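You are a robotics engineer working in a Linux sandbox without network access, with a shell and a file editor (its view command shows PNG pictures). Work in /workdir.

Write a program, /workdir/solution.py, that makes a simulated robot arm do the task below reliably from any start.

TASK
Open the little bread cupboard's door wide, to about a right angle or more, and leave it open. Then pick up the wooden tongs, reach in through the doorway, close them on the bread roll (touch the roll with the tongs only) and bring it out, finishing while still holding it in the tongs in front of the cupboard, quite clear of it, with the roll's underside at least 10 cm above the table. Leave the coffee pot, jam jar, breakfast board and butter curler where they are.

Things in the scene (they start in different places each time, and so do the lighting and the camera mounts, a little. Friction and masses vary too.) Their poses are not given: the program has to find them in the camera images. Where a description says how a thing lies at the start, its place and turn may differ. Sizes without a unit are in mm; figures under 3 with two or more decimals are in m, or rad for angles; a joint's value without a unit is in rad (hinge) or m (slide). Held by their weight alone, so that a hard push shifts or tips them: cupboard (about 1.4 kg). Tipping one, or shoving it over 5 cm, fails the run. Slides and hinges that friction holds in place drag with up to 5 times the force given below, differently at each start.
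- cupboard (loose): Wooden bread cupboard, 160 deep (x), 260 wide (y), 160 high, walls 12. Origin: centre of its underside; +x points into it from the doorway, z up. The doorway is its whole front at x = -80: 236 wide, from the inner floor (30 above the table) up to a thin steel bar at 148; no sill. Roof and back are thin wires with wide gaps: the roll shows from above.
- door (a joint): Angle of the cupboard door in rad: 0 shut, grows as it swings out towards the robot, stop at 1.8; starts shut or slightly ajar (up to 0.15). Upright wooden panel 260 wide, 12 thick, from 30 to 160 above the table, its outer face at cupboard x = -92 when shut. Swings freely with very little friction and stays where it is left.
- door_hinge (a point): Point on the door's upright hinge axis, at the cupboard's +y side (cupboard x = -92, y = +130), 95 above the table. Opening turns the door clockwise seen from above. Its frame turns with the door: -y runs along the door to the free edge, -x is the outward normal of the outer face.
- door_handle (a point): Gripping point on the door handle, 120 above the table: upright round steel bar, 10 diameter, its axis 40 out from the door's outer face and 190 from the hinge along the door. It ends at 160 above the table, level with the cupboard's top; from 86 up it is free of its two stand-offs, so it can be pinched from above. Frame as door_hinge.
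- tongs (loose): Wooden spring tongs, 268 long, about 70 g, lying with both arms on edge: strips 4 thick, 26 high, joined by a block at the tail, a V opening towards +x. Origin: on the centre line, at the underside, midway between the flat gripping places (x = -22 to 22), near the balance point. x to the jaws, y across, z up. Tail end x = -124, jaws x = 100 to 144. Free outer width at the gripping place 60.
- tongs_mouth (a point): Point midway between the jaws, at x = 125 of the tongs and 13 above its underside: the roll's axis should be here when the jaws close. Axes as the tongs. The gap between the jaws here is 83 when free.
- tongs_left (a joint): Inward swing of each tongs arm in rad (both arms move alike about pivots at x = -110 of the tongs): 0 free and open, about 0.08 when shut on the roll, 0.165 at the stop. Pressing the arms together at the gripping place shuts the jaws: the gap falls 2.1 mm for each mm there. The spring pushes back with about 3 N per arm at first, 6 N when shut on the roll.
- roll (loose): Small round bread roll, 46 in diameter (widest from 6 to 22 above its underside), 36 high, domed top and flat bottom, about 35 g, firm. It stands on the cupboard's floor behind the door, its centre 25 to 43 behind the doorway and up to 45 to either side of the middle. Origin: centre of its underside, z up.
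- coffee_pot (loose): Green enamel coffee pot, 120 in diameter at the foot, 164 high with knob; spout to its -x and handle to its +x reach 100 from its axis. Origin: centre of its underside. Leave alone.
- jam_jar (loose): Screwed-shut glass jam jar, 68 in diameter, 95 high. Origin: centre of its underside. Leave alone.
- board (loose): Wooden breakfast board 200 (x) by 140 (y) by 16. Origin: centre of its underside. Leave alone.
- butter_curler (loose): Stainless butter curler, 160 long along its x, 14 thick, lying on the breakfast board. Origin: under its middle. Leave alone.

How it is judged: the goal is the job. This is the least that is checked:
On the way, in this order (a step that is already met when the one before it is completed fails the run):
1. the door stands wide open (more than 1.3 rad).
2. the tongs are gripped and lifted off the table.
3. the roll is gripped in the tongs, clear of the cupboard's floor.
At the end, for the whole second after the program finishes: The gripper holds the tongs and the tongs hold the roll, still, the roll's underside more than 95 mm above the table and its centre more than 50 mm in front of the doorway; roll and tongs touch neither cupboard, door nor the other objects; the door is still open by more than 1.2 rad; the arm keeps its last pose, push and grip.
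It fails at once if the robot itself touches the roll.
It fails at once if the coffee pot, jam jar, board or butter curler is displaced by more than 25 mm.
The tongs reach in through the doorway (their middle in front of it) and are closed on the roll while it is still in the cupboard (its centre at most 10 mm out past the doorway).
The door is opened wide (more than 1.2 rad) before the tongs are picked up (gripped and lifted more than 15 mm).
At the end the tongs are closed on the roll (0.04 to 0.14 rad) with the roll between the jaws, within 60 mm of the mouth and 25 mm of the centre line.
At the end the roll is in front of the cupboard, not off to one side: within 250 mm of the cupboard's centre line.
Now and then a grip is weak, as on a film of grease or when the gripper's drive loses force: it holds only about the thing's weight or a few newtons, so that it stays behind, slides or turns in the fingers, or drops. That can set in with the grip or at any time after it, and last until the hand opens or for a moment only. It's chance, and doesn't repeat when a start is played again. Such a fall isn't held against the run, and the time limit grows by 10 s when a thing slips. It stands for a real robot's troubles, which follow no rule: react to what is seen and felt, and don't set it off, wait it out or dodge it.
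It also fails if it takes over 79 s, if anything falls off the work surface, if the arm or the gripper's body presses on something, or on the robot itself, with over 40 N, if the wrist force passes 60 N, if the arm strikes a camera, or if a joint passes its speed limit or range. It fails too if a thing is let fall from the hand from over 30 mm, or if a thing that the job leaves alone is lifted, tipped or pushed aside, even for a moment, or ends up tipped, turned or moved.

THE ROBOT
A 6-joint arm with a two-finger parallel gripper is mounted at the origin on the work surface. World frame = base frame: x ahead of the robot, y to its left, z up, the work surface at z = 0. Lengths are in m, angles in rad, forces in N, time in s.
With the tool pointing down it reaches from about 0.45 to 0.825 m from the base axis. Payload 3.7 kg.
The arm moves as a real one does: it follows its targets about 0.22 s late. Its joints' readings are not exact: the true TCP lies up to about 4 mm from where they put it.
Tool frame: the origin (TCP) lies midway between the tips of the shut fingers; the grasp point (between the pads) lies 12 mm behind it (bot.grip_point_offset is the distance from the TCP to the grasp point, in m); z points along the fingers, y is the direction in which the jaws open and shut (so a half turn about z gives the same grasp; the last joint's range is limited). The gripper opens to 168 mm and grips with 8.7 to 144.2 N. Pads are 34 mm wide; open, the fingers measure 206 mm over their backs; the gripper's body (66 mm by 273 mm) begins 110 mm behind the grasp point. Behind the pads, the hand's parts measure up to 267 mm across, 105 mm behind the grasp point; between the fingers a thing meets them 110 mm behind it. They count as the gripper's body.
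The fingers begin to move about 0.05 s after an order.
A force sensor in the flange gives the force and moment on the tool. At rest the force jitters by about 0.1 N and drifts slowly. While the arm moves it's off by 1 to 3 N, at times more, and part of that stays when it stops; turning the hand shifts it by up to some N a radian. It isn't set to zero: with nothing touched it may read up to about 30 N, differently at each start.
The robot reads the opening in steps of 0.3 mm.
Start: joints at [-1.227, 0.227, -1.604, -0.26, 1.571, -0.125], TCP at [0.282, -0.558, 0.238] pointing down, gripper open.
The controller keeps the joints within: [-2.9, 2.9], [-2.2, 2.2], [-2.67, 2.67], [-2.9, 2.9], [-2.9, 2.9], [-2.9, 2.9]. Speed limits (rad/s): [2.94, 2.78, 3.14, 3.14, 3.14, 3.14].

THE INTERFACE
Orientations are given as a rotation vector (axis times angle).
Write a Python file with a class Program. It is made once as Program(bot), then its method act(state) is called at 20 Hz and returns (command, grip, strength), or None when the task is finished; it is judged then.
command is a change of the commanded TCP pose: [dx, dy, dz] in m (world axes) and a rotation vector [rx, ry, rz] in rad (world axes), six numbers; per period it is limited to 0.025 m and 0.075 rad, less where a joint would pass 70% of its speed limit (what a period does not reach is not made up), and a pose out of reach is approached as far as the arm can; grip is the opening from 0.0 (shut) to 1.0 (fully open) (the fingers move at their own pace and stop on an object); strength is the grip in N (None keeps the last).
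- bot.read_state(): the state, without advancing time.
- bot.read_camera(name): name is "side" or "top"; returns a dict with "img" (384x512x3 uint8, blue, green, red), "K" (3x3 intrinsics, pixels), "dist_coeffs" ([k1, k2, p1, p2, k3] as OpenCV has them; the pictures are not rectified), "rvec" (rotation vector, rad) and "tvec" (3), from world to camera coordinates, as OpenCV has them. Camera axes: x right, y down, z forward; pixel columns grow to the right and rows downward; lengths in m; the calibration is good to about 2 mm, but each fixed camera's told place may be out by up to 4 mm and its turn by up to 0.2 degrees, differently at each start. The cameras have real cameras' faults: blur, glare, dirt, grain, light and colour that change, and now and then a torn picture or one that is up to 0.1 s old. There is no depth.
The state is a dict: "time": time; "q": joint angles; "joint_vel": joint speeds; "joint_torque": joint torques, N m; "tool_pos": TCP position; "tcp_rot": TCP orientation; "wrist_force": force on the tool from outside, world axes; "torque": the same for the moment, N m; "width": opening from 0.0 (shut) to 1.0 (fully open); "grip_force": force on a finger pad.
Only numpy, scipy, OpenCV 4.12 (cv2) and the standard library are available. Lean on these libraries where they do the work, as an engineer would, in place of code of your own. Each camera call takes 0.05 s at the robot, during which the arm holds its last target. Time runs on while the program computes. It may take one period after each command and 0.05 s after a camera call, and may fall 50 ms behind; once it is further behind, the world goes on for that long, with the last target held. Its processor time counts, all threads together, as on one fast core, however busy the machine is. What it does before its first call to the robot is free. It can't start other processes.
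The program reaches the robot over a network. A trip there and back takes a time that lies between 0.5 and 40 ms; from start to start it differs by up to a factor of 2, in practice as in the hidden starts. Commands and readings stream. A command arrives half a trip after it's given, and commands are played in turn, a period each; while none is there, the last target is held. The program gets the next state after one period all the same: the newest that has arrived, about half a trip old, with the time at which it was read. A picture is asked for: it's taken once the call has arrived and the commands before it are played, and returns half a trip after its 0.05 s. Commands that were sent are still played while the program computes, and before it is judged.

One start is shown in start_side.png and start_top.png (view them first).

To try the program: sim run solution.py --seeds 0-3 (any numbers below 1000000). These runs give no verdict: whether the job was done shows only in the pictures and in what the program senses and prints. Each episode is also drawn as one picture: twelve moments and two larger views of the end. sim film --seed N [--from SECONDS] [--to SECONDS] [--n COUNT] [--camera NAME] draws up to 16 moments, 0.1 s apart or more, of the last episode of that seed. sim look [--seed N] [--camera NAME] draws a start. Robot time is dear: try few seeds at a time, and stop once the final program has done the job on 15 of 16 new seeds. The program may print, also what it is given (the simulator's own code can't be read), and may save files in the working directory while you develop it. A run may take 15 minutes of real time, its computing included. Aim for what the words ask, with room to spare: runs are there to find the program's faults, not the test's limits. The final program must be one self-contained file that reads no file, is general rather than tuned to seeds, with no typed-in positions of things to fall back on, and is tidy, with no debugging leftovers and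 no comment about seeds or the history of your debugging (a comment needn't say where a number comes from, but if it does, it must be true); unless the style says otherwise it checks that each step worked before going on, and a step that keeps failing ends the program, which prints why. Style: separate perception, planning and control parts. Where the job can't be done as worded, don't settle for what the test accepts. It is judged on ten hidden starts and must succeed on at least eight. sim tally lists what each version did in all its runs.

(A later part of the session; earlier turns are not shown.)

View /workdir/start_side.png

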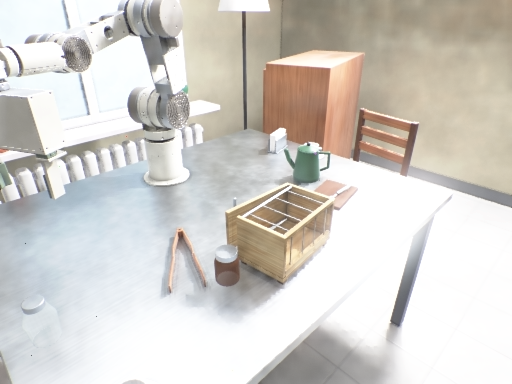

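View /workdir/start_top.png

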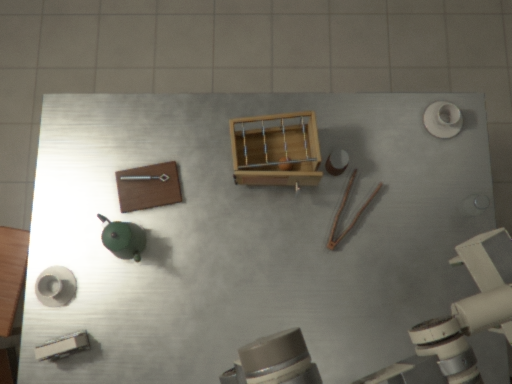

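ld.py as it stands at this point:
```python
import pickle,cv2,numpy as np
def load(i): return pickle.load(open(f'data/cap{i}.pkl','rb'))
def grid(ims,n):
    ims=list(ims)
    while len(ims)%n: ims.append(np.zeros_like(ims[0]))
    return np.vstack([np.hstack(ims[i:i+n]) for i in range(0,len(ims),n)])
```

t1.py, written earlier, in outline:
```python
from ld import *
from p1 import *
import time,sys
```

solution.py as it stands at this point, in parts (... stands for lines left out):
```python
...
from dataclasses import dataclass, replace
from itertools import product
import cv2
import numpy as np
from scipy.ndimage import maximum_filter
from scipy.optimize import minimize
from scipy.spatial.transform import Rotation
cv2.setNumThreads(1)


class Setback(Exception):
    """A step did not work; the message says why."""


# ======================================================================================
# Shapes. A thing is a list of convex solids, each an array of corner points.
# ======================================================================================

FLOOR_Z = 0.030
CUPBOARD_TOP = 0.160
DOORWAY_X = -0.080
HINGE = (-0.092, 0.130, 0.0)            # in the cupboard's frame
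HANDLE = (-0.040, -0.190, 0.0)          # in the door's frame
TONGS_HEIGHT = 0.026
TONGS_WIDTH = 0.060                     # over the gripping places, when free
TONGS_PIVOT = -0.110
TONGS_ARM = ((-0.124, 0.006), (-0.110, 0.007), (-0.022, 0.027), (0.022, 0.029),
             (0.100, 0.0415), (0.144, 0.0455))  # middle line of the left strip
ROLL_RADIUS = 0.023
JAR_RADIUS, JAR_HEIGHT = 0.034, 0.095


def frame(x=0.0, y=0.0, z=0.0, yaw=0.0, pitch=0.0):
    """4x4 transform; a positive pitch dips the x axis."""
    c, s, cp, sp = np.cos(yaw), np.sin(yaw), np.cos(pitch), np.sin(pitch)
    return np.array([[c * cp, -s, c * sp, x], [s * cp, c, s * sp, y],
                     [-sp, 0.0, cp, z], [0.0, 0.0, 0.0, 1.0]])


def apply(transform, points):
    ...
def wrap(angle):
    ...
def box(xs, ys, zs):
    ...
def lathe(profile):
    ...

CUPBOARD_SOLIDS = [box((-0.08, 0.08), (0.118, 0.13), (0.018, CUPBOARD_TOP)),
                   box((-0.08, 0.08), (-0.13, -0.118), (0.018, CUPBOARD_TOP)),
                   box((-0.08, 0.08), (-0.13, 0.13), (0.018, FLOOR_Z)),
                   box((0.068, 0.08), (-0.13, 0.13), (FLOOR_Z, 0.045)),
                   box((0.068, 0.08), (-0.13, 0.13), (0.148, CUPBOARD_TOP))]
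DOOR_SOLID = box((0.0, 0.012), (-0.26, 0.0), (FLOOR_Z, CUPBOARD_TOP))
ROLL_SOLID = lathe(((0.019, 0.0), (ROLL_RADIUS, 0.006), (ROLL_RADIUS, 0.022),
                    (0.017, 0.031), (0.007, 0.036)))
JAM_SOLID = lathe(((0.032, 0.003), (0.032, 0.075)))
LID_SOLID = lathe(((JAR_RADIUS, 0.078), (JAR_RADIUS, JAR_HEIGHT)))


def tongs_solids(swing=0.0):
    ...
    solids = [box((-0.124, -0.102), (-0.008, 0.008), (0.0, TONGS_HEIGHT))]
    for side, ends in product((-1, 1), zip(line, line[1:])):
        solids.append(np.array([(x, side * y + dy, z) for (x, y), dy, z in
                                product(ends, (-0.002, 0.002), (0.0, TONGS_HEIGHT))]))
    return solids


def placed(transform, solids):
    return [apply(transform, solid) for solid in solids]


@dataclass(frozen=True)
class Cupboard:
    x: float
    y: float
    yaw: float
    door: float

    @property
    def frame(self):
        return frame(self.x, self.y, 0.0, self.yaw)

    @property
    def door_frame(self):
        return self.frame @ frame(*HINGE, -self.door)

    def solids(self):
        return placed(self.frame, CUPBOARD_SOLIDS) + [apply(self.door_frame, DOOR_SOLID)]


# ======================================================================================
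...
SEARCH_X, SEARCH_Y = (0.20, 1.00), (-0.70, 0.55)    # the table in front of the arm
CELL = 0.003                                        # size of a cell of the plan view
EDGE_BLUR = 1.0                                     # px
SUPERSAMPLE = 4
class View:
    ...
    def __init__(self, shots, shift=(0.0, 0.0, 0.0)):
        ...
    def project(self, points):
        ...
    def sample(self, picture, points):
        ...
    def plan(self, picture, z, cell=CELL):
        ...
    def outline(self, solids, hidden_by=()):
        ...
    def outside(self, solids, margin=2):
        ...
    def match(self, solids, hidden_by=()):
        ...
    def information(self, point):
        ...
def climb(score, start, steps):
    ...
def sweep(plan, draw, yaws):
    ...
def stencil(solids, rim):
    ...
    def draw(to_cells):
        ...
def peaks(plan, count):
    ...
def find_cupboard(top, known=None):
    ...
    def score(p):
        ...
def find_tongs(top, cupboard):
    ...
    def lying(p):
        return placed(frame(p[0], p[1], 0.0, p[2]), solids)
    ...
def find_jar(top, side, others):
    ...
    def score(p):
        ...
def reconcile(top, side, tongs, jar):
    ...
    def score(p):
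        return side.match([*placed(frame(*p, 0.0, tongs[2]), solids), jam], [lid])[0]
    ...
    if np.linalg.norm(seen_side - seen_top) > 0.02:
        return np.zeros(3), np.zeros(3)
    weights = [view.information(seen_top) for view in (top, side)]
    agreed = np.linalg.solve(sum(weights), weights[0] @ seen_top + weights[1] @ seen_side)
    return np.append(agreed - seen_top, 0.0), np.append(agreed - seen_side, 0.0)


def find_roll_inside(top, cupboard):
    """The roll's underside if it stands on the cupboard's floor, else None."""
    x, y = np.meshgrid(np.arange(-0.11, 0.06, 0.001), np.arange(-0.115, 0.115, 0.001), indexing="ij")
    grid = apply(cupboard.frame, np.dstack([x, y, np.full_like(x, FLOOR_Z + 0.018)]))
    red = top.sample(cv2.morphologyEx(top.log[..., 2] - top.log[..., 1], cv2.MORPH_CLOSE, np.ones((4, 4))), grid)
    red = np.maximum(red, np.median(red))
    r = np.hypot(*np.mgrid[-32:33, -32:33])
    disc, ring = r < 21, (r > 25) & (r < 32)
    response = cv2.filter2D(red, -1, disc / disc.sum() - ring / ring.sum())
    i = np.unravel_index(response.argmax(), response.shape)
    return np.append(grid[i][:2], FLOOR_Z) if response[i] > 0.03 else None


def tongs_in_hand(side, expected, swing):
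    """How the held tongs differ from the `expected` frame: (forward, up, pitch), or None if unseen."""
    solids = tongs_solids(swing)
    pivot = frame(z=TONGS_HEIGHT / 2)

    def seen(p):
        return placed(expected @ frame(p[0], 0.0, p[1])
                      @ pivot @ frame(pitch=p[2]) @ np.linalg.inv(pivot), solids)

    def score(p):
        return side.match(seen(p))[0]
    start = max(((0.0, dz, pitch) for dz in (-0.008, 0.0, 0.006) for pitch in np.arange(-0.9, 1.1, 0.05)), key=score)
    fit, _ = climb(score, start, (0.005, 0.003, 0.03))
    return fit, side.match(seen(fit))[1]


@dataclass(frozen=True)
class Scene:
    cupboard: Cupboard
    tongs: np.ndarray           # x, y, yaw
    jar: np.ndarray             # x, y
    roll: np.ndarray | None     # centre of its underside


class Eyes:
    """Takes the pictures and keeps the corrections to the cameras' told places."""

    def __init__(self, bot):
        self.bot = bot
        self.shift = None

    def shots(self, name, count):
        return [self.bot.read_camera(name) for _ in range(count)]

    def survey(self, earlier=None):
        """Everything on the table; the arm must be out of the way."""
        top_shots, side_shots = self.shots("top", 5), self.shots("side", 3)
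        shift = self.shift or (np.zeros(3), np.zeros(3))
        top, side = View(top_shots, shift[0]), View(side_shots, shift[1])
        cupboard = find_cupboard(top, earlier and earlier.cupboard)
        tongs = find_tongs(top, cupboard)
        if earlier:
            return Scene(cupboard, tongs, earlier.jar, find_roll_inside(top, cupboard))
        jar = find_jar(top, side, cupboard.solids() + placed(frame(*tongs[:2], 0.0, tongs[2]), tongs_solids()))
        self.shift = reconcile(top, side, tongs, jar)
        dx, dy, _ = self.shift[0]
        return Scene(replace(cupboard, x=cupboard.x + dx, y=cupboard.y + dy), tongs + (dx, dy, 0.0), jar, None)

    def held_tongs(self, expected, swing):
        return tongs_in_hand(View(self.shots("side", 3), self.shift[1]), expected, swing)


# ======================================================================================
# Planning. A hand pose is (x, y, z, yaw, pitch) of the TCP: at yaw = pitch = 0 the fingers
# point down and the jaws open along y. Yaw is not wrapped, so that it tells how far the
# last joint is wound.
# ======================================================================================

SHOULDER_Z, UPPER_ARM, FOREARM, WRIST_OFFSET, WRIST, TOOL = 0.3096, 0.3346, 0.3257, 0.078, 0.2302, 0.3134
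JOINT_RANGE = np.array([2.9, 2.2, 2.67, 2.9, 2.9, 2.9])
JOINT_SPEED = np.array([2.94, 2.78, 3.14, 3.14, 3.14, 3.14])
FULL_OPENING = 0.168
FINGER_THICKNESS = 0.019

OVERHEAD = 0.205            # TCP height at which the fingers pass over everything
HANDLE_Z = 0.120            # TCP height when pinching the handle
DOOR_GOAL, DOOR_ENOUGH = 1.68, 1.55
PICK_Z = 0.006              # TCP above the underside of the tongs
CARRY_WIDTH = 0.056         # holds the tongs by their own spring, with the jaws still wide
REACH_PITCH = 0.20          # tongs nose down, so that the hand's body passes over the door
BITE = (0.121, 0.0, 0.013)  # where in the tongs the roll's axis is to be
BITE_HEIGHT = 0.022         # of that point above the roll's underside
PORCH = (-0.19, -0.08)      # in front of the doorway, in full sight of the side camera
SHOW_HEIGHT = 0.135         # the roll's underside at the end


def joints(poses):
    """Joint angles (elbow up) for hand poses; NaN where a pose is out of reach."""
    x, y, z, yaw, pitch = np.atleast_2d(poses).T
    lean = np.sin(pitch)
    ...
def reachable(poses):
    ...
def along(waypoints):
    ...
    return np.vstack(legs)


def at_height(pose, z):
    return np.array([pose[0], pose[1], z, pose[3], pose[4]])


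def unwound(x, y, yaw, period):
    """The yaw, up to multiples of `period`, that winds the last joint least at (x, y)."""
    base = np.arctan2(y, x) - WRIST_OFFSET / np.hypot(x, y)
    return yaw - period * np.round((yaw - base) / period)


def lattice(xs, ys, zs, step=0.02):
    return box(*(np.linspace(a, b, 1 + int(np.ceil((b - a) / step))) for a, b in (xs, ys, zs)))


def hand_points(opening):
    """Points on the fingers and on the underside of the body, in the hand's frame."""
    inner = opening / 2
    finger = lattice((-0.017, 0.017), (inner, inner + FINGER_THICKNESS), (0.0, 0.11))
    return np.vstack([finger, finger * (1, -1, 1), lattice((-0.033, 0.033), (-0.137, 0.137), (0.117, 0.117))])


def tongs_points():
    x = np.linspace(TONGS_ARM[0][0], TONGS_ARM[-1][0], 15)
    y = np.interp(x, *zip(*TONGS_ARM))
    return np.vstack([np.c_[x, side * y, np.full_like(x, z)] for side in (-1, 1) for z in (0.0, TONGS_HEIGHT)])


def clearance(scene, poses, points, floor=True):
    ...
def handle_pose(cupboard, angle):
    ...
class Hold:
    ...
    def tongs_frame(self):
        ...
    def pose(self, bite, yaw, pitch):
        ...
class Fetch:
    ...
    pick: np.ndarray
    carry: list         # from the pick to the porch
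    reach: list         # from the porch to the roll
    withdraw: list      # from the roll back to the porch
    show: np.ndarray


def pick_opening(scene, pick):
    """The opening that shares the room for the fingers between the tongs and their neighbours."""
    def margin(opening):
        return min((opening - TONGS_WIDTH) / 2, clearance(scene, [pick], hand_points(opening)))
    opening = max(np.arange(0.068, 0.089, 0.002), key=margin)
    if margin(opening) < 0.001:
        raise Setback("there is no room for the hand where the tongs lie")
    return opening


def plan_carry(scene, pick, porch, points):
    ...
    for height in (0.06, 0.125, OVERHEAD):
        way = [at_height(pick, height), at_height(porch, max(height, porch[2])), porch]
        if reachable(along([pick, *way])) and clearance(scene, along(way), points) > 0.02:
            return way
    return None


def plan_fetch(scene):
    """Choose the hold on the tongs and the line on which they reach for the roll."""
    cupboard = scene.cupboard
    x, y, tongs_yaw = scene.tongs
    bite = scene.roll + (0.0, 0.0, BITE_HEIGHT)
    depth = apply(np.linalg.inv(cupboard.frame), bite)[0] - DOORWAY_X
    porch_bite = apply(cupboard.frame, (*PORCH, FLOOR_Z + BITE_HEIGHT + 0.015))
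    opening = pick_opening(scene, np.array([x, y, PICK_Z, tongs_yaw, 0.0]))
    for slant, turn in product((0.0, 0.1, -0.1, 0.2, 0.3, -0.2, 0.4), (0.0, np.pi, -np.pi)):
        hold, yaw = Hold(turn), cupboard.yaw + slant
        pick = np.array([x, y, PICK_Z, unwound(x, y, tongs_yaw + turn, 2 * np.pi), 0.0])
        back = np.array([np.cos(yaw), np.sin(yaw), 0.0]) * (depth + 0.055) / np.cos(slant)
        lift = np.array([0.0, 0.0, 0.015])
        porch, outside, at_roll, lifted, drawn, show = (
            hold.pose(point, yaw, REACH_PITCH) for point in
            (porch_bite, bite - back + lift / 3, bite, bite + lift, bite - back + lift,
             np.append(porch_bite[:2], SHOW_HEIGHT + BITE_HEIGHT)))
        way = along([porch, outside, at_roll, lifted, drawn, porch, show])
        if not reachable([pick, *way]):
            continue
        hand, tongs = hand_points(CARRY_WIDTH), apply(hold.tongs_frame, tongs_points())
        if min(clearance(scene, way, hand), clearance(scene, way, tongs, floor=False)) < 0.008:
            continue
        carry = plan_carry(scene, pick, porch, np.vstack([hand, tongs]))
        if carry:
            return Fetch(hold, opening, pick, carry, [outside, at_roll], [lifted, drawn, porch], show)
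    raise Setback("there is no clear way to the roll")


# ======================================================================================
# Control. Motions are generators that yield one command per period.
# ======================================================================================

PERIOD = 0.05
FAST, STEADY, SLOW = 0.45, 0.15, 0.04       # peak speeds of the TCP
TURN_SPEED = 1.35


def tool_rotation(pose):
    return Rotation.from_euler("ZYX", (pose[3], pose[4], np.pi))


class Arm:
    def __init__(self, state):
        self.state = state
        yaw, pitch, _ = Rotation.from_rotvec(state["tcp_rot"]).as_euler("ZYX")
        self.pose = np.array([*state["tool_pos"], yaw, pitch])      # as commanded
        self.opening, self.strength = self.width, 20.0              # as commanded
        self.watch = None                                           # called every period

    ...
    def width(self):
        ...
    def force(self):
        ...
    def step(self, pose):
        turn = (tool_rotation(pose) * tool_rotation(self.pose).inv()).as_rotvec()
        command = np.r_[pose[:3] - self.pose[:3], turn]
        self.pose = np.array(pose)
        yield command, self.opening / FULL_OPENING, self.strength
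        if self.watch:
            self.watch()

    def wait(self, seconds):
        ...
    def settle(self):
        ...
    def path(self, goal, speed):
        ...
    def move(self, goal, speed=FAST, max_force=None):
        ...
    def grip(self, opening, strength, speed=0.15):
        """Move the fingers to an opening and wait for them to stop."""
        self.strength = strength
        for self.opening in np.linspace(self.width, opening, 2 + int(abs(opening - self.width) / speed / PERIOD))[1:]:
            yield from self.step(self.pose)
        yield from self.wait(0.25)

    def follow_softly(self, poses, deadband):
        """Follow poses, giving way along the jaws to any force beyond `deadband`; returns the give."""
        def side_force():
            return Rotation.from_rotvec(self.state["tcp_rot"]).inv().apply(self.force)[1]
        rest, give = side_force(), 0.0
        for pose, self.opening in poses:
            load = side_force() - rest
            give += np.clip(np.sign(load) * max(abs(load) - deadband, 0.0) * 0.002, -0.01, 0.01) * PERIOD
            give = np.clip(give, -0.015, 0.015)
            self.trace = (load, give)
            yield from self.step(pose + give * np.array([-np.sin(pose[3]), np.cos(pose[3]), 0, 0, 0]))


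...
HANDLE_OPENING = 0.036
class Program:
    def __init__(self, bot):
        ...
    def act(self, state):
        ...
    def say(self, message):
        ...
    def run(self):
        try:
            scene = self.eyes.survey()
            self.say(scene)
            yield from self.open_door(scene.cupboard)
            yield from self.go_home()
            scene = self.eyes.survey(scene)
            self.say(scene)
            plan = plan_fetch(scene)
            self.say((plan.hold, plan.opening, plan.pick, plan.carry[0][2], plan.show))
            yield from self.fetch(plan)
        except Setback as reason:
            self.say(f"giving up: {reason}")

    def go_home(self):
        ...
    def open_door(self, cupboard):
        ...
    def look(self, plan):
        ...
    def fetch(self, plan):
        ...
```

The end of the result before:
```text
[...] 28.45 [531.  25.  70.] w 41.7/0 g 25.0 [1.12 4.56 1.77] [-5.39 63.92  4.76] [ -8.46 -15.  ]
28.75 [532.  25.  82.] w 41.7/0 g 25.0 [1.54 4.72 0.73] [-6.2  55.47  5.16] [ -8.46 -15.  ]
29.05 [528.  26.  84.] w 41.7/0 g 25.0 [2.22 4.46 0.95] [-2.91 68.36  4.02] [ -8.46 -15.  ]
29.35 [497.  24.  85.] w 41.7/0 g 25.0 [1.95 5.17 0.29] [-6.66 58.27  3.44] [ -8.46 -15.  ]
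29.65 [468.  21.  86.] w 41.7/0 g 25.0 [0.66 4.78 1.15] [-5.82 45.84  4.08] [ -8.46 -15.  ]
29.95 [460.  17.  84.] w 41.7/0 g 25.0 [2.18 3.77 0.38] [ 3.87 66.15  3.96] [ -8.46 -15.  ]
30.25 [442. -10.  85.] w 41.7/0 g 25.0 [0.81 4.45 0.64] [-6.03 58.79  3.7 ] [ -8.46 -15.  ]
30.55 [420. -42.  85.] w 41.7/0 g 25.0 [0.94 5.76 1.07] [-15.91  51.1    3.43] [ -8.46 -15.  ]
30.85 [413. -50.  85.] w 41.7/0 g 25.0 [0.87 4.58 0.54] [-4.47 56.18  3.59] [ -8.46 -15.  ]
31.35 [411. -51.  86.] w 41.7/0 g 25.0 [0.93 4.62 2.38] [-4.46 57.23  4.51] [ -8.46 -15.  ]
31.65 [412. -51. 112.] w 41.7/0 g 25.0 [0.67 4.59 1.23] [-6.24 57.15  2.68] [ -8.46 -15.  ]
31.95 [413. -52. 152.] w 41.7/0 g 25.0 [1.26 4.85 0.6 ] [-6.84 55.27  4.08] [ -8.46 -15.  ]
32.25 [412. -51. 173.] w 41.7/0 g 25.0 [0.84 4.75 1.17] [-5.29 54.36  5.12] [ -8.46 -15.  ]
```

```bash
cd /workdir; cat > v1.py <<'E'
from ld import *
from solution import *
from t1 import draw
import sys
log,pics=pickle.load(open(f'data/run{sys.argv[1]}.pkl','rb'))
G=[]
for n,t,r in pics:
    if G and G[-1][0]==n and t-G[-1][1]<.3: G[-1][2].append(r);G[-1][1]=t
    else: G.append([n,t,[r]])
print([(g[0],g[1],len(g[2])) for g in G])
out=[]
for n,t,s in G:
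    v=View(s)
    if n=='top':
        c=find_cupboard(v); r=find_roll_inside(v,c); so=c.solids()+([apply(frame(*r),ROLL_SOLID)] if r is not None else [])
        out+= [draw(v,[],np.s_[100:200,195:315],5),draw(v,so,np.s_[100:200,195:315],5)]
    elif t>20: out.append(draw(v,[],np.s_[125:225,180:300],5))
    elif t>5: out.append(draw(v,[],np.s_[160:260,240:360],5))
cv2.imwrite('m.png',grid(out,3))
E
python3 v1.py 0
```

View /workdir/m.png

```text
[('top', 0.2583, 5), ('side', 0.4167, 3), ('top', 15.45, 5), ('side', 15.6, 3), ('side', 24.3917, 3), ('side', 31.0, 3), ('side', 32.5583, 3)]
```

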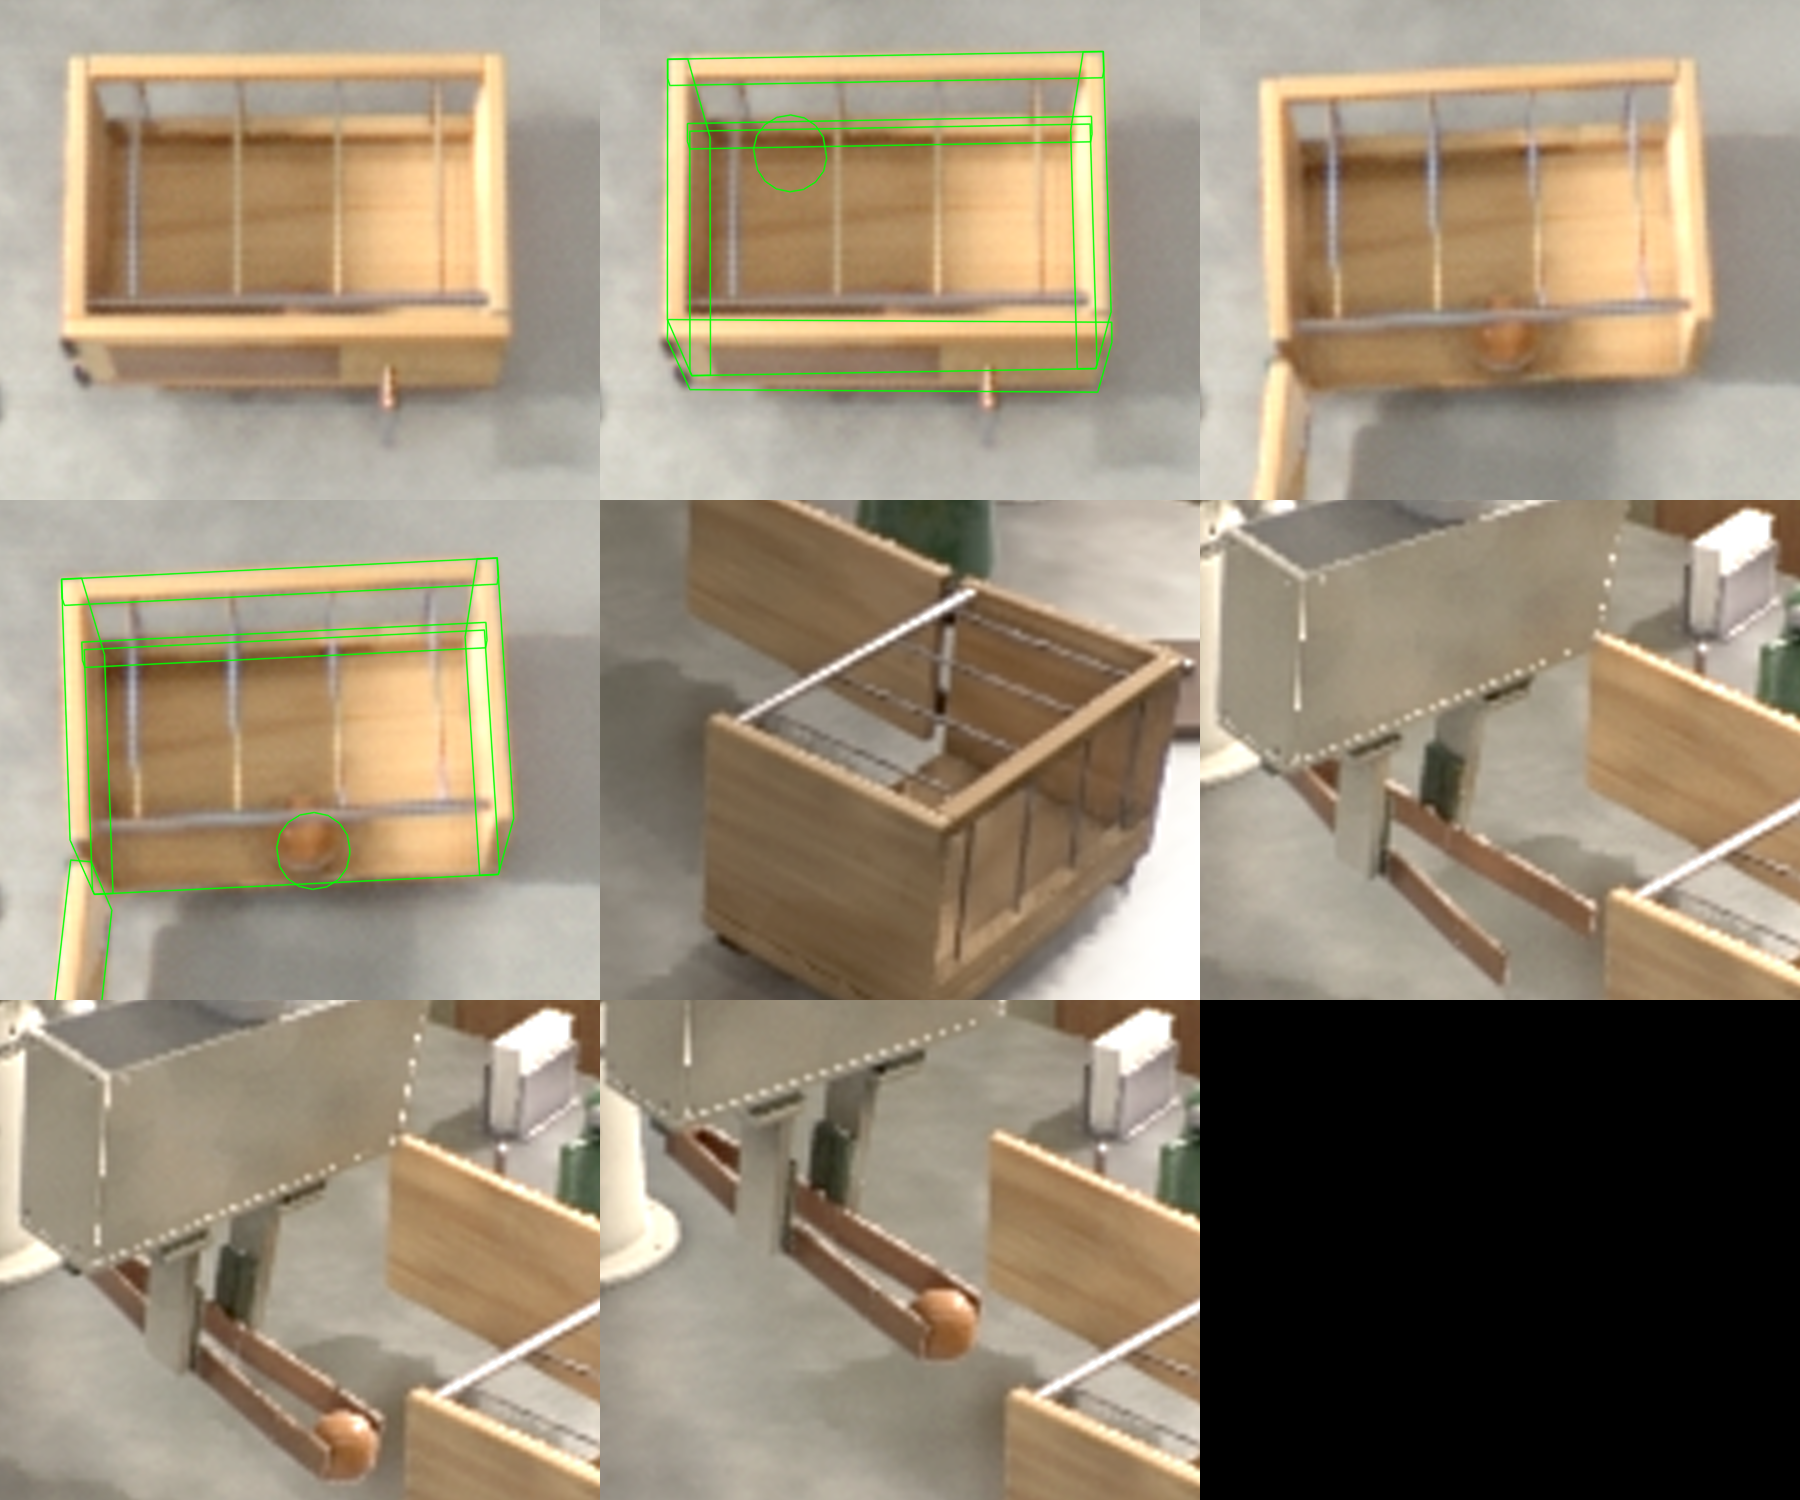

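```bash
cd /workdir; python3 - <<'E'
s=open('solution.py').read()
def cut(a,b,new):
    global s
    i=s.index(a); j=s.index(b,i) if b else len(s)
    s=s[:i]+new+s[j:]
def rep(a,b):
    global s
    assert s.count(a)==1,(a,s.count(a)); s=s.replace(a,b)

rep('''ROLL_SOLID =''','''ROOF_WIRES = [box((-0.074, -0.066), (-0.118, 0.118), (0.148, 0.156)),
              *(box((-0.07, 0.07), (y - 0.001, y + 0.001), (0.154,)) for y in (-0.1, -0.033, 0.033, 0.1))]
ROLL_SOLID =''')
rep('''JAR_RADIUS, JAR_HEIGHT = 0.034, 0.095
''','''JAR_RADIUS, JAR_HEIGHT = 0.034, 0.095
BITE = (0.119, 0.0, 0.013)              # where in the tongs the roll's axis is to be
FINGER_THICKNESS = 0.019
''')
rep('''def placed(''','''def tongs_lying(x, y, yaw):
    return frame(x, y, 0.0, yaw)


def hand_solids(opening):
    """Body, left and right finger, in the hand's frame (origin at the TCP, z up the fingers)."""
    finger = box((-0.017, 0.017), (opening / 2, opening / 2 + FINGER_THICKNESS), (0.0, 0.117))
    return [box((-0.033, 0.033), (-0.137, 0.137), (0.117, 0.24)), finger, finger * (1, -1, 1)]


def placed(''')
s=s.replace('placed(frame(p[0], p[1], 0.0, p[2]), solids)','placed(tongs_lying(*p), solids)').replace('frame(*p, 0.0, tongs[2])','tongs_lying(*p, tongs[2])')
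cut('def find_roll_inside','@dataclass(frozen=True)\nclass Scene','''def find_roll_inside(top, cupboard):
    """The roll's underside if it stands on the cupboard's floor, else None.

    The roll is redder than the floor and mostly differs from it in brightness too. Every place
    on the floor is scored by that step round a circle, leaving out what the roof's wires hide.
    """
    x, y = np.meshgrid(np.arange(-0.115, 0.095, 0.001), np.arange(-0.13, 0.13, 0.001), indexing="ij")
    grid = apply(cupboard.frame, np.dstack([x, y, np.full_like(x, FLOOR_Z + 0.016)]))
    floor = apply(cupboard.frame, box((-0.078, 0.05), (-0.108, 0.108), (FLOOR_Z,)))
    clear = top.outside(placed(cupboard.frame, ROOF_WIRES), 1) * (1 - top.outside([floor], 0))
    red, green, clear = (top.sample(picture, grid) for picture in
                         (top.log[..., 2] - top.log[..., 1], top.log[..., 1], clear))
    edge = 32

    def at(picture, radius, angle):
        i, j = (edge + round(1000 * radius * f(angle)) for f in (np.cos, np.sin))
        return picture[i:i + x.shape[0] - 2 * edge, j:j + x.shape[1] - 2 * edge]
    total, weight = 0.0, 8.0
    for angle in np.linspace(0, 2 * np.pi, 48, endpoint=False):
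        inner, outer = (ROLL_RADIUS - 0.004, angle), (ROLL_RADIUS + 0.004, angle)
        step = at(red, *inner) - at(red, *outer) + 0.25 * np.abs(at(green, *inner) - at(green, *outer))
        seen = at(clear, *inner) * at(clear, *outer)
        total, weight = total + seen * np.tanh(step / 0.15), weight + seen
    score = cv2.GaussianBlur(total / weight, (0, 0), 1.5)
    i, j = np.unravel_index(score.argmax(), score.shape)
    return np.append(grid[i + edge, j + edge, :2], FLOOR_Z) if score[i, j] > 0.15 else None


def find_roll_outside(top, cupboard, others):
    """The roll's underside if it has fallen on the table, else None."""
    plan = top.plan(np.maximum(top.warmth, 0) * top.outside(others, 1), 0.018)
    blobs = cv2.morphologyEx(cv2.GaussianBlur(plan, (0, 0), 3), cv2.MORPH_TOPHAT, np.ones((25, 25)))
    near = [p for p in peaks(blobs, 4) if np.hypot(p[0] - cupboard.x, p[1] - cupboard.y) < 0.55]

    def match(p):
        return top.match([apply(frame(*p), ROLL_SOLID)])
    fits = [climb(lambda p: match(p)[0], guess, (0.004, 0.004)) for guess in near]
    place, _ = max(fits, key=lambda fit: fit[1], default=(None, 0.0))
    return np.append(place, 0.0) if fits and match(place)[1] > 0.18 else None


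def find_slip(side, hand, in_hand, width, with_roll):
    """How the tongs have moved in the fingers: (forward, up, nose down).

    `hand` is the hand's frame and `in_hand` the frame in which it picked the tongs up.
    """
    solids = tongs_solids((TONGS_WIDTH - width) / 2 / -TONGS_PIVOT)
    if with_roll:
        solids.append(ROLL_SOLID + (BITE[0], 0.0, -0.009))
    solids = placed(frame(z=-TONGS_HEIGHT / 2), solids)
    middle = hand @ in_hand @ frame(z=TONGS_HEIGHT / 2)
    body, *fingers = placed(hand, hand_solids(width))
    screens = [body, min(fingers, key=lambda finger: np.linalg.norm(finger.mean(0) - side.centre))]

    def score(p):
        return side.match(placed(middle @ frame(p[0], 0.0, p[1], 0.0, p[2]), solids), screens)[0]
    steps = (0.005, 0.003, 0.03)
    level = climb(score, max(((0.0, up, 0.0) for up in np.arange(-0.012, 0.013, 0.004)), key=score), steps)
    turned = climb(score, max(product((0.0,), (-0.016, -0.008, 0.0), np.arange(-0.9, 1.2, 0.07)), key=score), steps)
    return turned[0] if turned[1] > 1.3 * level[1] else level[0]


''')
cut('    def survey(self','# ======================================================================================\n# Planning','''    def first_survey(self):
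        """The things on the table; the arm must be out of the way."""
        top, side = View(self.shots("top", 5)), View(self.shots("side", 3))
        cupboard = find_cupboard(top)
        tongs = find_tongs(top, cupboard)
        jar = find_jar(top, side, cupboard.solids() + placed(tongs_lying(*tongs), tongs_solids()))
        self.top_shift, self.side_shift = reconcile(top, side, tongs, jar)
        dx, dy, _ = self.top_shift
        return Scene(replace(cupboard, x=cupboard.x + dx, y=cupboard.y + dy), tongs + (dx, dy, 0.0), jar, None)

    def survey(self, earlier):
        """The scene again, now with the roll; the arm must be out of the way."""
        top = View(self.shots("top", 7), self.top_shift)
        cupboard = find_cupboard(top, earlier.cupboard)
        tongs = find_tongs(top, cupboard)
        roll = None
        if earlier.roll is not None:
            others = [*cupboard.solids(), *placed(tongs_lying(*tongs), tongs_solids()),
                      *placed(frame(*earlier.jar), (JAM_SOLID, LID_SOLID))]
            roll = find_roll_outside(top, cupboard, others)
        if roll is None and cupboard.door > DOOR_ENOUGH:
            roll = find_roll_inside(top, cupboard)
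        return Scene(cupboard, tongs, earlier.jar, roll)

    def slip(self, hand, in_hand, width, with_roll):
        return find_slip(View(self.shots("side", 3), self.side_shift), hand, in_hand, width, with_roll)


''')
rep('        self.shift = None\n','        self.top_shift = self.side_shift = np.zeros(3)\n')
rep('FULL_OPENING = 0.168\nFINGER_THICKNESS = 0.019\n','FULL_OPENING = 0.168\n')
cut('REACH_PITCH =','PORCH =','''REACH_PITCH = 0.20          # tongs nose down, so that the hand's body passes over the door
LIFT = 0.015                # of the jaws while they travel in and out
''')
rep('SHOW_HEIGHT = 0.135 ','SHOW_HEIGHT = 0.145 ')
cut('def lattice','def tongs_points','''def hand_points(opening):
    """Points all over the fingers and the lower part of the body, in the hand's frame."""
    def lattice(solid):
        low, high = solid.min(0), np.minimum(solid.max(0), (1.0, 1.0, 0.16))
        return box(*(np.linspace(a, b, 1 + int(np.ceil((b - a) / 0.023))) for a, b in zip(low, high)))
    return np.vstack([lattice(solid) for solid in hand_solids(opening)])


''')
cut('@dataclass(frozen=True)\nclass Fetch','def pick_opening','''@dataclass(frozen=True)
class Fetch:
    """The hand's way from picking up the tongs to showing the roll."""
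    hold: Hold
    opening: float
    pick: np.ndarray
    carry: list         # from above the pick to the porch
    reach: list         # from the porch to just above the roll's level
    bite: np.ndarray    # jaws astride the roll
    show: np.ndarray
    rest: np.ndarray    # tongs level on the porch, with the roll on the table


''')
cut('def plan_fetch','# ======================================================================================\n# Control','''def bite_height(pitch):
    """Height of the bite above the roll's underside that keeps the jaws' tips just off the floor."""
    return 0.004 + BITE[2] * np.cos(pitch) + (TONGS_ARM[-1][0] - BITE[0]) * np.sin(pitch)


def reach_lines(scene):
    """Lines (yaw, pitch, points for the bite to pass through) on which to reach, best first."""
    cupboard = scene.cupboard
    depth = apply(np.linalg.inv(cupboard.frame), scene.roll)[0] - DOORWAY_X
    slants = (0.0, 0.1, -0.1, 0.2, 0.3, -0.2, 0.4)
    if scene.roll[2] > 0:
        for pitch, slant in product((REACH_PITCH, 0.3), slants):
            yaw, bite = cupboard.yaw + slant, scene.roll + (0.0, 0.0, bite_height(pitch))
            back = np.array([np.cos(yaw), np.sin(yaw), 0.0]) * (depth + 0.055) / np.cos(slant)
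            yield yaw, pitch, [bite - back + (0.0, 0.0, LIFT), bite + (0.0, 0.0, LIFT), bite]
    else:
        for pitch, slant in product((REACH_PITCH, 0.5, 0.8), (*slants, 0.7, -0.5, 1.0, -0.9, 1.4, -1.4)):
            bite = scene.roll + (0.0, 0.0, bite_height(pitch))
            yield cupboard.yaw + slant, pitch, [bite + (0.0, 0.0, 0.055), bite + (0.0, 0.0, LIFT), bite]


def plan_fetch(scene):
    """Choose the hold on the tongs and the line on which they reach for the roll."""
    if scene.roll is None:
        raise Setback("the roll cannot be made out")
    x, y, tongs_yaw = scene.tongs
    opening = pick_opening(scene, np.array([x, y, PICK_Z, tongs_yaw, 0.0]))
    porch_xy = apply(scene.cupboard.frame, (*PORCH, 0.0))
    hand = hand_points(CARRY_WIDTH)
    for (yaw, pitch, points), turn in product(reach_lines(scene), (0.0, np.pi, -np.pi)):
        hold = Hold(turn)
        pick = np.array([x, y, PICK_Z, unwound(x, y, tongs_yaw + turn), 0.0])
        *reach, bite = (hold.pose(point, yaw, pitch) for point in points)
        porch = hold.pose(porch_xy + (0.0, 0.0, points[0][2]), yaw, REACH_PITCH)
        show = hold.pose(porch_xy + (0.0, 0.0, SHOW_HEIGHT + bite_height(pitch)), yaw, REACH_PITCH)
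        rest = hold.pose(porch_xy + (0.0, 0.0, bite_height(pitch)), yaw, 0.0)
        way = along([show, porch, *reach, bite])
        if not reachable([pick, rest, *way]):
            continue
        tongs = apply(hold.tongs_frame, tongs_points())
        if min(clearance(scene, way, hand), clearance(scene, way, tongs, floor=False)) < 0.008:
            continue
        carry = plan_carry(scene, pick, porch, np.vstack([hand, tongs]))
        if carry:
            return Fetch(hold, opening, pick, carry, reach, bite, show, rest)
    raise Setback("there is no clear way to the roll")


''')
cut('def unwound','def hand_points','''def unwound(x, y, yaw):
    """The yaw, up to whole turns, that winds the last joint least at (x, y)."""
    base = np.arctan2(y, x) - np.arcsin(WRIST_OFFSET / np.hypot(x, y))
    return base + wrap(yaw - base)


''')
rep("        self.watch = None                                           # called every period\n","")
rep("        if self.watch:\n            self.watch()\n","")
rep("TURN_SPEED = 1.35\n","TURN_SPEED = 1.35\nSENSOR_TO_PADS = 0.26\n")
cut('    def follow_softly',None,'''    def follow_softly(self, course):
        """Follow (pose, opening) pairs while giving way to any push along the jaws.

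        The push is taken from the wrist's moment, which drifts far less than its force does.
        """
        def push():
            moment = Rotation.from_rotvec(self.state["tcp_rot"]).inv().apply(self.state["torque"])
            return moment[0] / SENSOR_TO_PADS
        rest, give = push(), 0.0
        for pose, self.opening in course:
            load = push() - rest
            speed = 0.003 * (load - np.clip(load, -0.5, 0.5))
            give = np.clip(give + np.clip(speed, -0.008, 0.008) * PERIOD, -0.015, 0.015)
            self.trace = (load, give)
            yield from self.step(pose + give * np.array([-np.sin(pose[3]), np.cos(pose[3]), 0, 0, 0]))


# ======================================================================================
# The task. Every round starts from the arm's home with a fresh look at the table; a step
# that goes wrong puts down what the hand holds and ends the round.
# ======================================================================================

MAX_SETBACKS = 4
HANDLE_OPENING, HANDLE_GRIP = 0.038, 10.0
TONGS_GRIP = 25.0
ROLL_WIDTHS = (0.033, 0.050)    # of the fingers while the tongs are shut on the roll


class Program:
    def __init__(self, bot):
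        self.eyes = Eyes(bot)
        self.arm = Arm(bot.read_state())
        self.home = self.arm.pose
        self.steps = self.run()

    def act(self, state):
        self.arm.state = state
        return next(self.steps, None)

    def say(self, message):
        print(f"{self.arm.state['time']:5.1f} s: {message}")

    def run(self):
        scene, setbacks, pulls = None, 0, 0
        while True:
            try:
                scene = self.eyes.survey(scene) if scene else self.eyes.first_survey()
                if scene.cupboard.door > DOOR_ENOUGH:
                    yield from self.fetch(plan_fetch(scene))
                    self.say("done: the roll is held in the tongs in front of the open cupboard")
                    return
                if pulls == MAX_SETBACKS:
                    self.say("giving up: the door does not stay open")
                    return
                pulls += 1
                yield from self.open_door(scene.cupboard)
            except Setback as reason:
                setbacks += 1
                if setbacks == MAX_SETBACKS:
                    self.say(f"giving up: {reason}")
                    return
                self.say(f"trying again: {reason}")
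            yield from self.go_home()

    def go_home(self):
        arm = self.arm
        if not np.allclose(arm.pose, self.home):
            yield from arm.move(at_height(arm.pose, OVERHEAD))
            yield from arm.move(self.home)
        yield from arm.settle()

    def lower_onto(self, pose, opening, top):
        """Bring the open fingers down round a thing that reaches up to `top`."""
        arm = self.arm
        arm.opening = opening
        yield from arm.move(at_height(pose, OVERHEAD))
        yield from arm.move(at_height(pose, top + 0.012), 0.25)
        yield from arm.settle()
        yield from arm.move(pose, SLOW, max_force=6.0)
        yield from arm.settle()

    def open_door(self, cupboard):
        arm = self.arm
        start = handle_pose(cupboard, cupboard.door)
        yield from self.lower_onto(start, HANDLE_OPENING, CUPBOARD_TOP)
        arm.strength = HANDLE_GRIP

        def course():
            for opening in np.r_[np.linspace(HANDLE_OPENING, 0.026, 4), np.linspace(0.025, 0.006, 26), np.zeros(6)]:
                yield start, opening
            share = np.r_[(1 - np.cos(np.linspace(0, np.pi, 66))) / 2, np.ones(10)]
            for angle in cupboard.door + share * (DOOR_GOAL - cupboard.door):
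                if arm.width < 0.005:
                    raise Setback("the handle is not in the fingers")
                yield handle_pose(cupboard, angle), 0.0
        try:
            yield from arm.follow_softly(course())
        except Setback:
            yield from arm.grip(HANDLE_OPENING, HANDLE_GRIP, 0.08)
            raise
        yield from arm.grip(HANDLE_OPENING, HANDLE_GRIP, 0.08)

    def fetch(self, plan):
        yield from self.pick_up_tongs(plan)
        try:
            self.check_tongs(plan, with_roll=False)
            yield from self.bring_out_roll(plan)
            yield from self.show_roll(plan)
        except Setback:
            yield from self.put_down(plan)
            raise

    def pick_up_tongs(self, plan):
        """Grip the tongs and carry them to the porch."""
        arm = self.arm
        yield from self.lower_onto(plan.pick, plan.opening, TONGS_HEIGHT)
        yield from arm.grip(CARRY_WIDTH, TONGS_GRIP, 0.05)
        yield from arm.move(at_height(plan.pick, 0.03), 0.08)
        yield from arm.wait(0.3)
        if not self.feels_tongs():
            yield from arm.move(plan.pick, 0.08)
            yield from self.let_go(plan)
            raise Setback("the tongs did not come up firmly")
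        for pose in plan.carry:
            yield from arm.move(pose, 0.3)
        yield from arm.settle()

    def bring_out_roll(self, plan):
        """Reach in from the porch, shut the tongs on the roll and come back, with it or without."""
        arm = self.arm
        outside, above = plan.reach
        yield from arm.move(outside, STEADY)
        try:
            yield from arm.move(above, 0.1, max_force=8.0)
            yield from arm.move(plan.bite, SLOW)
            yield from arm.settle()
            if self.feels_tongs():
                yield from arm.grip(0.024, TONGS_GRIP, 0.035)
                if self.feels_roll():
                    arm.opening = 0.0
                else:
                    yield from arm.grip(CARRY_WIDTH, TONGS_GRIP)
            yield from arm.move(above, 0.06)
        except Setback:
            yield from self.back_to_porch(plan)
            raise
        yield from self.back_to_porch(plan)

    def back_to_porch(self, plan):
        yield from self.arm.move(plan.reach[0], STEADY)
        yield from self.arm.move(plan.carry[-1], STEADY)
        yield from self.arm.settle()

    def show_roll(self, plan):
        self.check_tongs(plan, with_roll=True)
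        yield from self.arm.move(plan.show, STEADY)
        yield from self.arm.settle()
        self.check_tongs(plan, with_roll=True)
        yield from self.arm.wait(0.1)
        if not self.feels_roll():
            raise Setback("the roll is not in the tongs")

    def put_down(self, plan):
        """From the porch: set down what the hand holds, the roll here and empty tongs where they lay."""
        arm = self.arm
        if self.feels_roll():
            way = [at_height(plan.rest, arm.pose[2]), plan.rest]
        elif arm.state["grip_force"] > 0.1:
            yield from arm.grip(CARRY_WIDTH, TONGS_GRIP)
            way = [*plan.carry[::-1], at_height(plan.pick, PICK_Z + 0.004)]
        else:
            way = []
        for pose in way:
            yield from arm.move(pose, 0.08 if pose is way[-1] else 0.3)
        yield from self.let_go(plan)

    def let_go(self, plan):
        yield from self.arm.settle()
        yield from self.arm.grip(plan.opening, TONGS_GRIP, 0.08)

    def feels_tongs(self):
        return self.arm.state["grip_force"] > 1.5 and abs(self.arm.width - CARRY_WIDTH) < 0.0025

    def feels_roll(self):
        return self.arm.state["grip_force"] > 4.0 and ROLL_WIDTHS[0] < self.arm.width < ROLL_WIDTHS[1]

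    def check_tongs(self, plan, with_roll):
        """Raise unless the fingers and the side camera both say that the grip is as it should be."""
        arm = self.arm
        if not (self.feels_roll() if with_roll else self.feels_tongs()):
            raise Setback("the roll is not in the tongs" if with_roll else "the grip on the tongs is lost")
        forward, up, pitch = self.eyes.slip(frame(*arm.pose), plan.hold.tongs_frame, arm.width, with_roll)
        if max(abs(forward), abs(up)) > 0.02 or abs(pitch) > (0.15 if with_roll else 0.07):
            raise Setback("the tongs have slipped in the fingers")
''')
open('solution.py','w').write(s)
E
cat >> devtail.py <<'E'

def _wrap(owner,name,fmt):
    f=owner[name] if isinstance(owner,dict) else getattr(owner,name)
    def g(*a,**k):
        r=f(*a,**k); print('   ',name,fmt(r,*a)); return r
    if isinstance(owner,dict): owner[name]=g
    else: setattr(owner,name,g)
def _sc(r,*a):
    c=r.cupboard
    return f"cup {np.array([c.x,c.y,c.yaw,c.door])} tongs {r.tongs} jar {r.jar} roll {None if r.roll is None else apply(np.linalg.inv(c.frame),r.roll)}"
_wrap(Eyes,'survey',_sc);_wrap(Eyes,'first_survey',_sc)
_wrap(Eyes,'slip',lambda r,*a:f"{r} w {a[3]:.4f}")
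_wrap(globals(),'plan_fetch',lambda r,*a:f"turn {r.hold.turn:.1f} open {r.opening:.3f} h {r.carry[0][2]} bite {r.bite} q6 {joints([r.pick,r.bite])[:,5]}")
E
cat solution.py devtail.py > dev.py; sim run dev.py --seeds 0-2
```

```text
seed 0: ran (21.2 s, 3.42 s of it while the program computed)
  peaks (forces smoothed over 0.04 s; joint_speed as a share of its limit): {'wrist_N': 6.74, 'joint_speed': 0.48}
  printed:
        first_survey cup [ 0.709  -0.0546 -0.1753  0.1006] tongs [ 0.4522 -0.3295 -0.4481] jar [ 0.6494 -0.282 ] roll None
        survey cup [ 0.7087 -0.055  -0.1794  1.6828] tongs [ 0.4522 -0.3294 -0.4488] jar [ 0.6494 -0.282 ] roll [-0.029 -0.029  0.03 ]
     15.0 s: trying again: there is no clear way to the roll
        survey cup [ 0.7085 -0.0549 -0.1821  1.6775] tongs [ 0.4522 -0.3293 -0.4481] jar [ 0.6494 -0.282 ] roll [-0.0701  0.2756  0.    ]
     16.1 s: trying again: there is no clear way to the roll
        survey cup [ 0.7086 -0.0549 -0.1837  1.6758] tongs [ 0.4522 -0.3294 -0.4483] jar [ 0.6494 -0.282 ] roll [-0.0708  0.2759  0.    ]
     17.4 s: trying again: there is no clear way to the roll
        survey cup [ 0.7086 -0.0549 -0.1821  1.6787] tongs [ 0.4523 -0.3294 -0.4488] jar [ 0.6494 -0.282 ] roll [-0.0721  0.2781  0.    ]
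     18.8 s: giving up: there is no clear way to the roll
    saved 2
seed 1: ran (36.33 s, 1.45 s of it while the program computed)
  peaks (forces smoothed over 0.04 s; joint_speed as a share of its limit): {'wrist_N': 5.0, 'joint_speed': 0.52}
  printed:
        first_survey cup [ 0.7061 -0.0293  0.1604  0.0271] tongs [ 0.4996 -0.3822 -2.1347] jar [ 0.6583 -0.2736] roll None
        survey cup [ 0.7056 -0.0279  0.1489  1.6453] tongs [ 0.4996 -0.3824 -2.1341] jar [ 0.6583 -0.2736] roll [-0.02 -0.01  0.03]
        plan_fetch turn 0.0 open 0.088 h 0.06 bite [ 0.5706 -0.0583  0.0685  0.1489  0.2   ] q6 [ 1.3565 -0.3432]
        slip [-0.0028  0.005   0.0157] w 0.0561
        slip [0.001  0.0062 0.0467] w 0.0420
        slip [-0.001   0.0027  0.0596] w 0.0420
     35.0 s: done: the roll is held in the tongs in front of the open cupboard
    saved 3
seed 2: ran (21.39 s, 3.04 s of it while the program computed)
  peaks (forces smoothed over 0.04 s; joint_speed as a share of its limit): {'wrist_N': 8.01, 'joint_speed': 0.48}
  printed:
        first_survey cup [ 0.7098  0.0884 -0.1477  0.0121] tongs [ 0.5305 -0.2759 -0.6258] jar [ 0.7154 -0.2068] roll None
        survey cup [ 0.7092  0.0889 -0.1472  1.7265] tongs [ 0.5311 -0.2765 -0.623 ] jar [ 0.7154 -0.2068] roll [-0.017  0.026  0.03 ]
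     15.5 s: trying again: there is no clear way to the roll
        survey cup [ 0.7095  0.089  -0.1507  1.7182] tongs [ 0.5309 -0.2759 -0.6244] jar [ 0.7154 -0.2068] roll [-0.0688  0.3361  0.    ]
     16.7 s: trying again: there is no clear way to the roll
        survey cup [ 0.7093  0.0889 -0.1509  1.7195] tongs [ 0.5311 -0.2764 -0.6225] jar [ 0.7154 -0.2068] roll [-0.0686  0.3362  0.    ]
     17.8 s: trying again: there is no clear way to the roll
        survey cup [ 0.7093  0.0889 -0.1515  1.7182] tongs [ 0.5313 -0.2765 -0.6235] jar [ 0.7154 -0.2068] roll [-0.0696  0.3367  0.    ]
     19.1 s: giving up: there is no clear way to the roll
    saved 1
seed 0 drawn, picture: /workdir/pics/film_17_0.png
seed 1 drawn, picture: /workdir/pics/film_17_1.png
seed 2 drawn, picture: /workdir/pics/film_17_2.png
3 run
```

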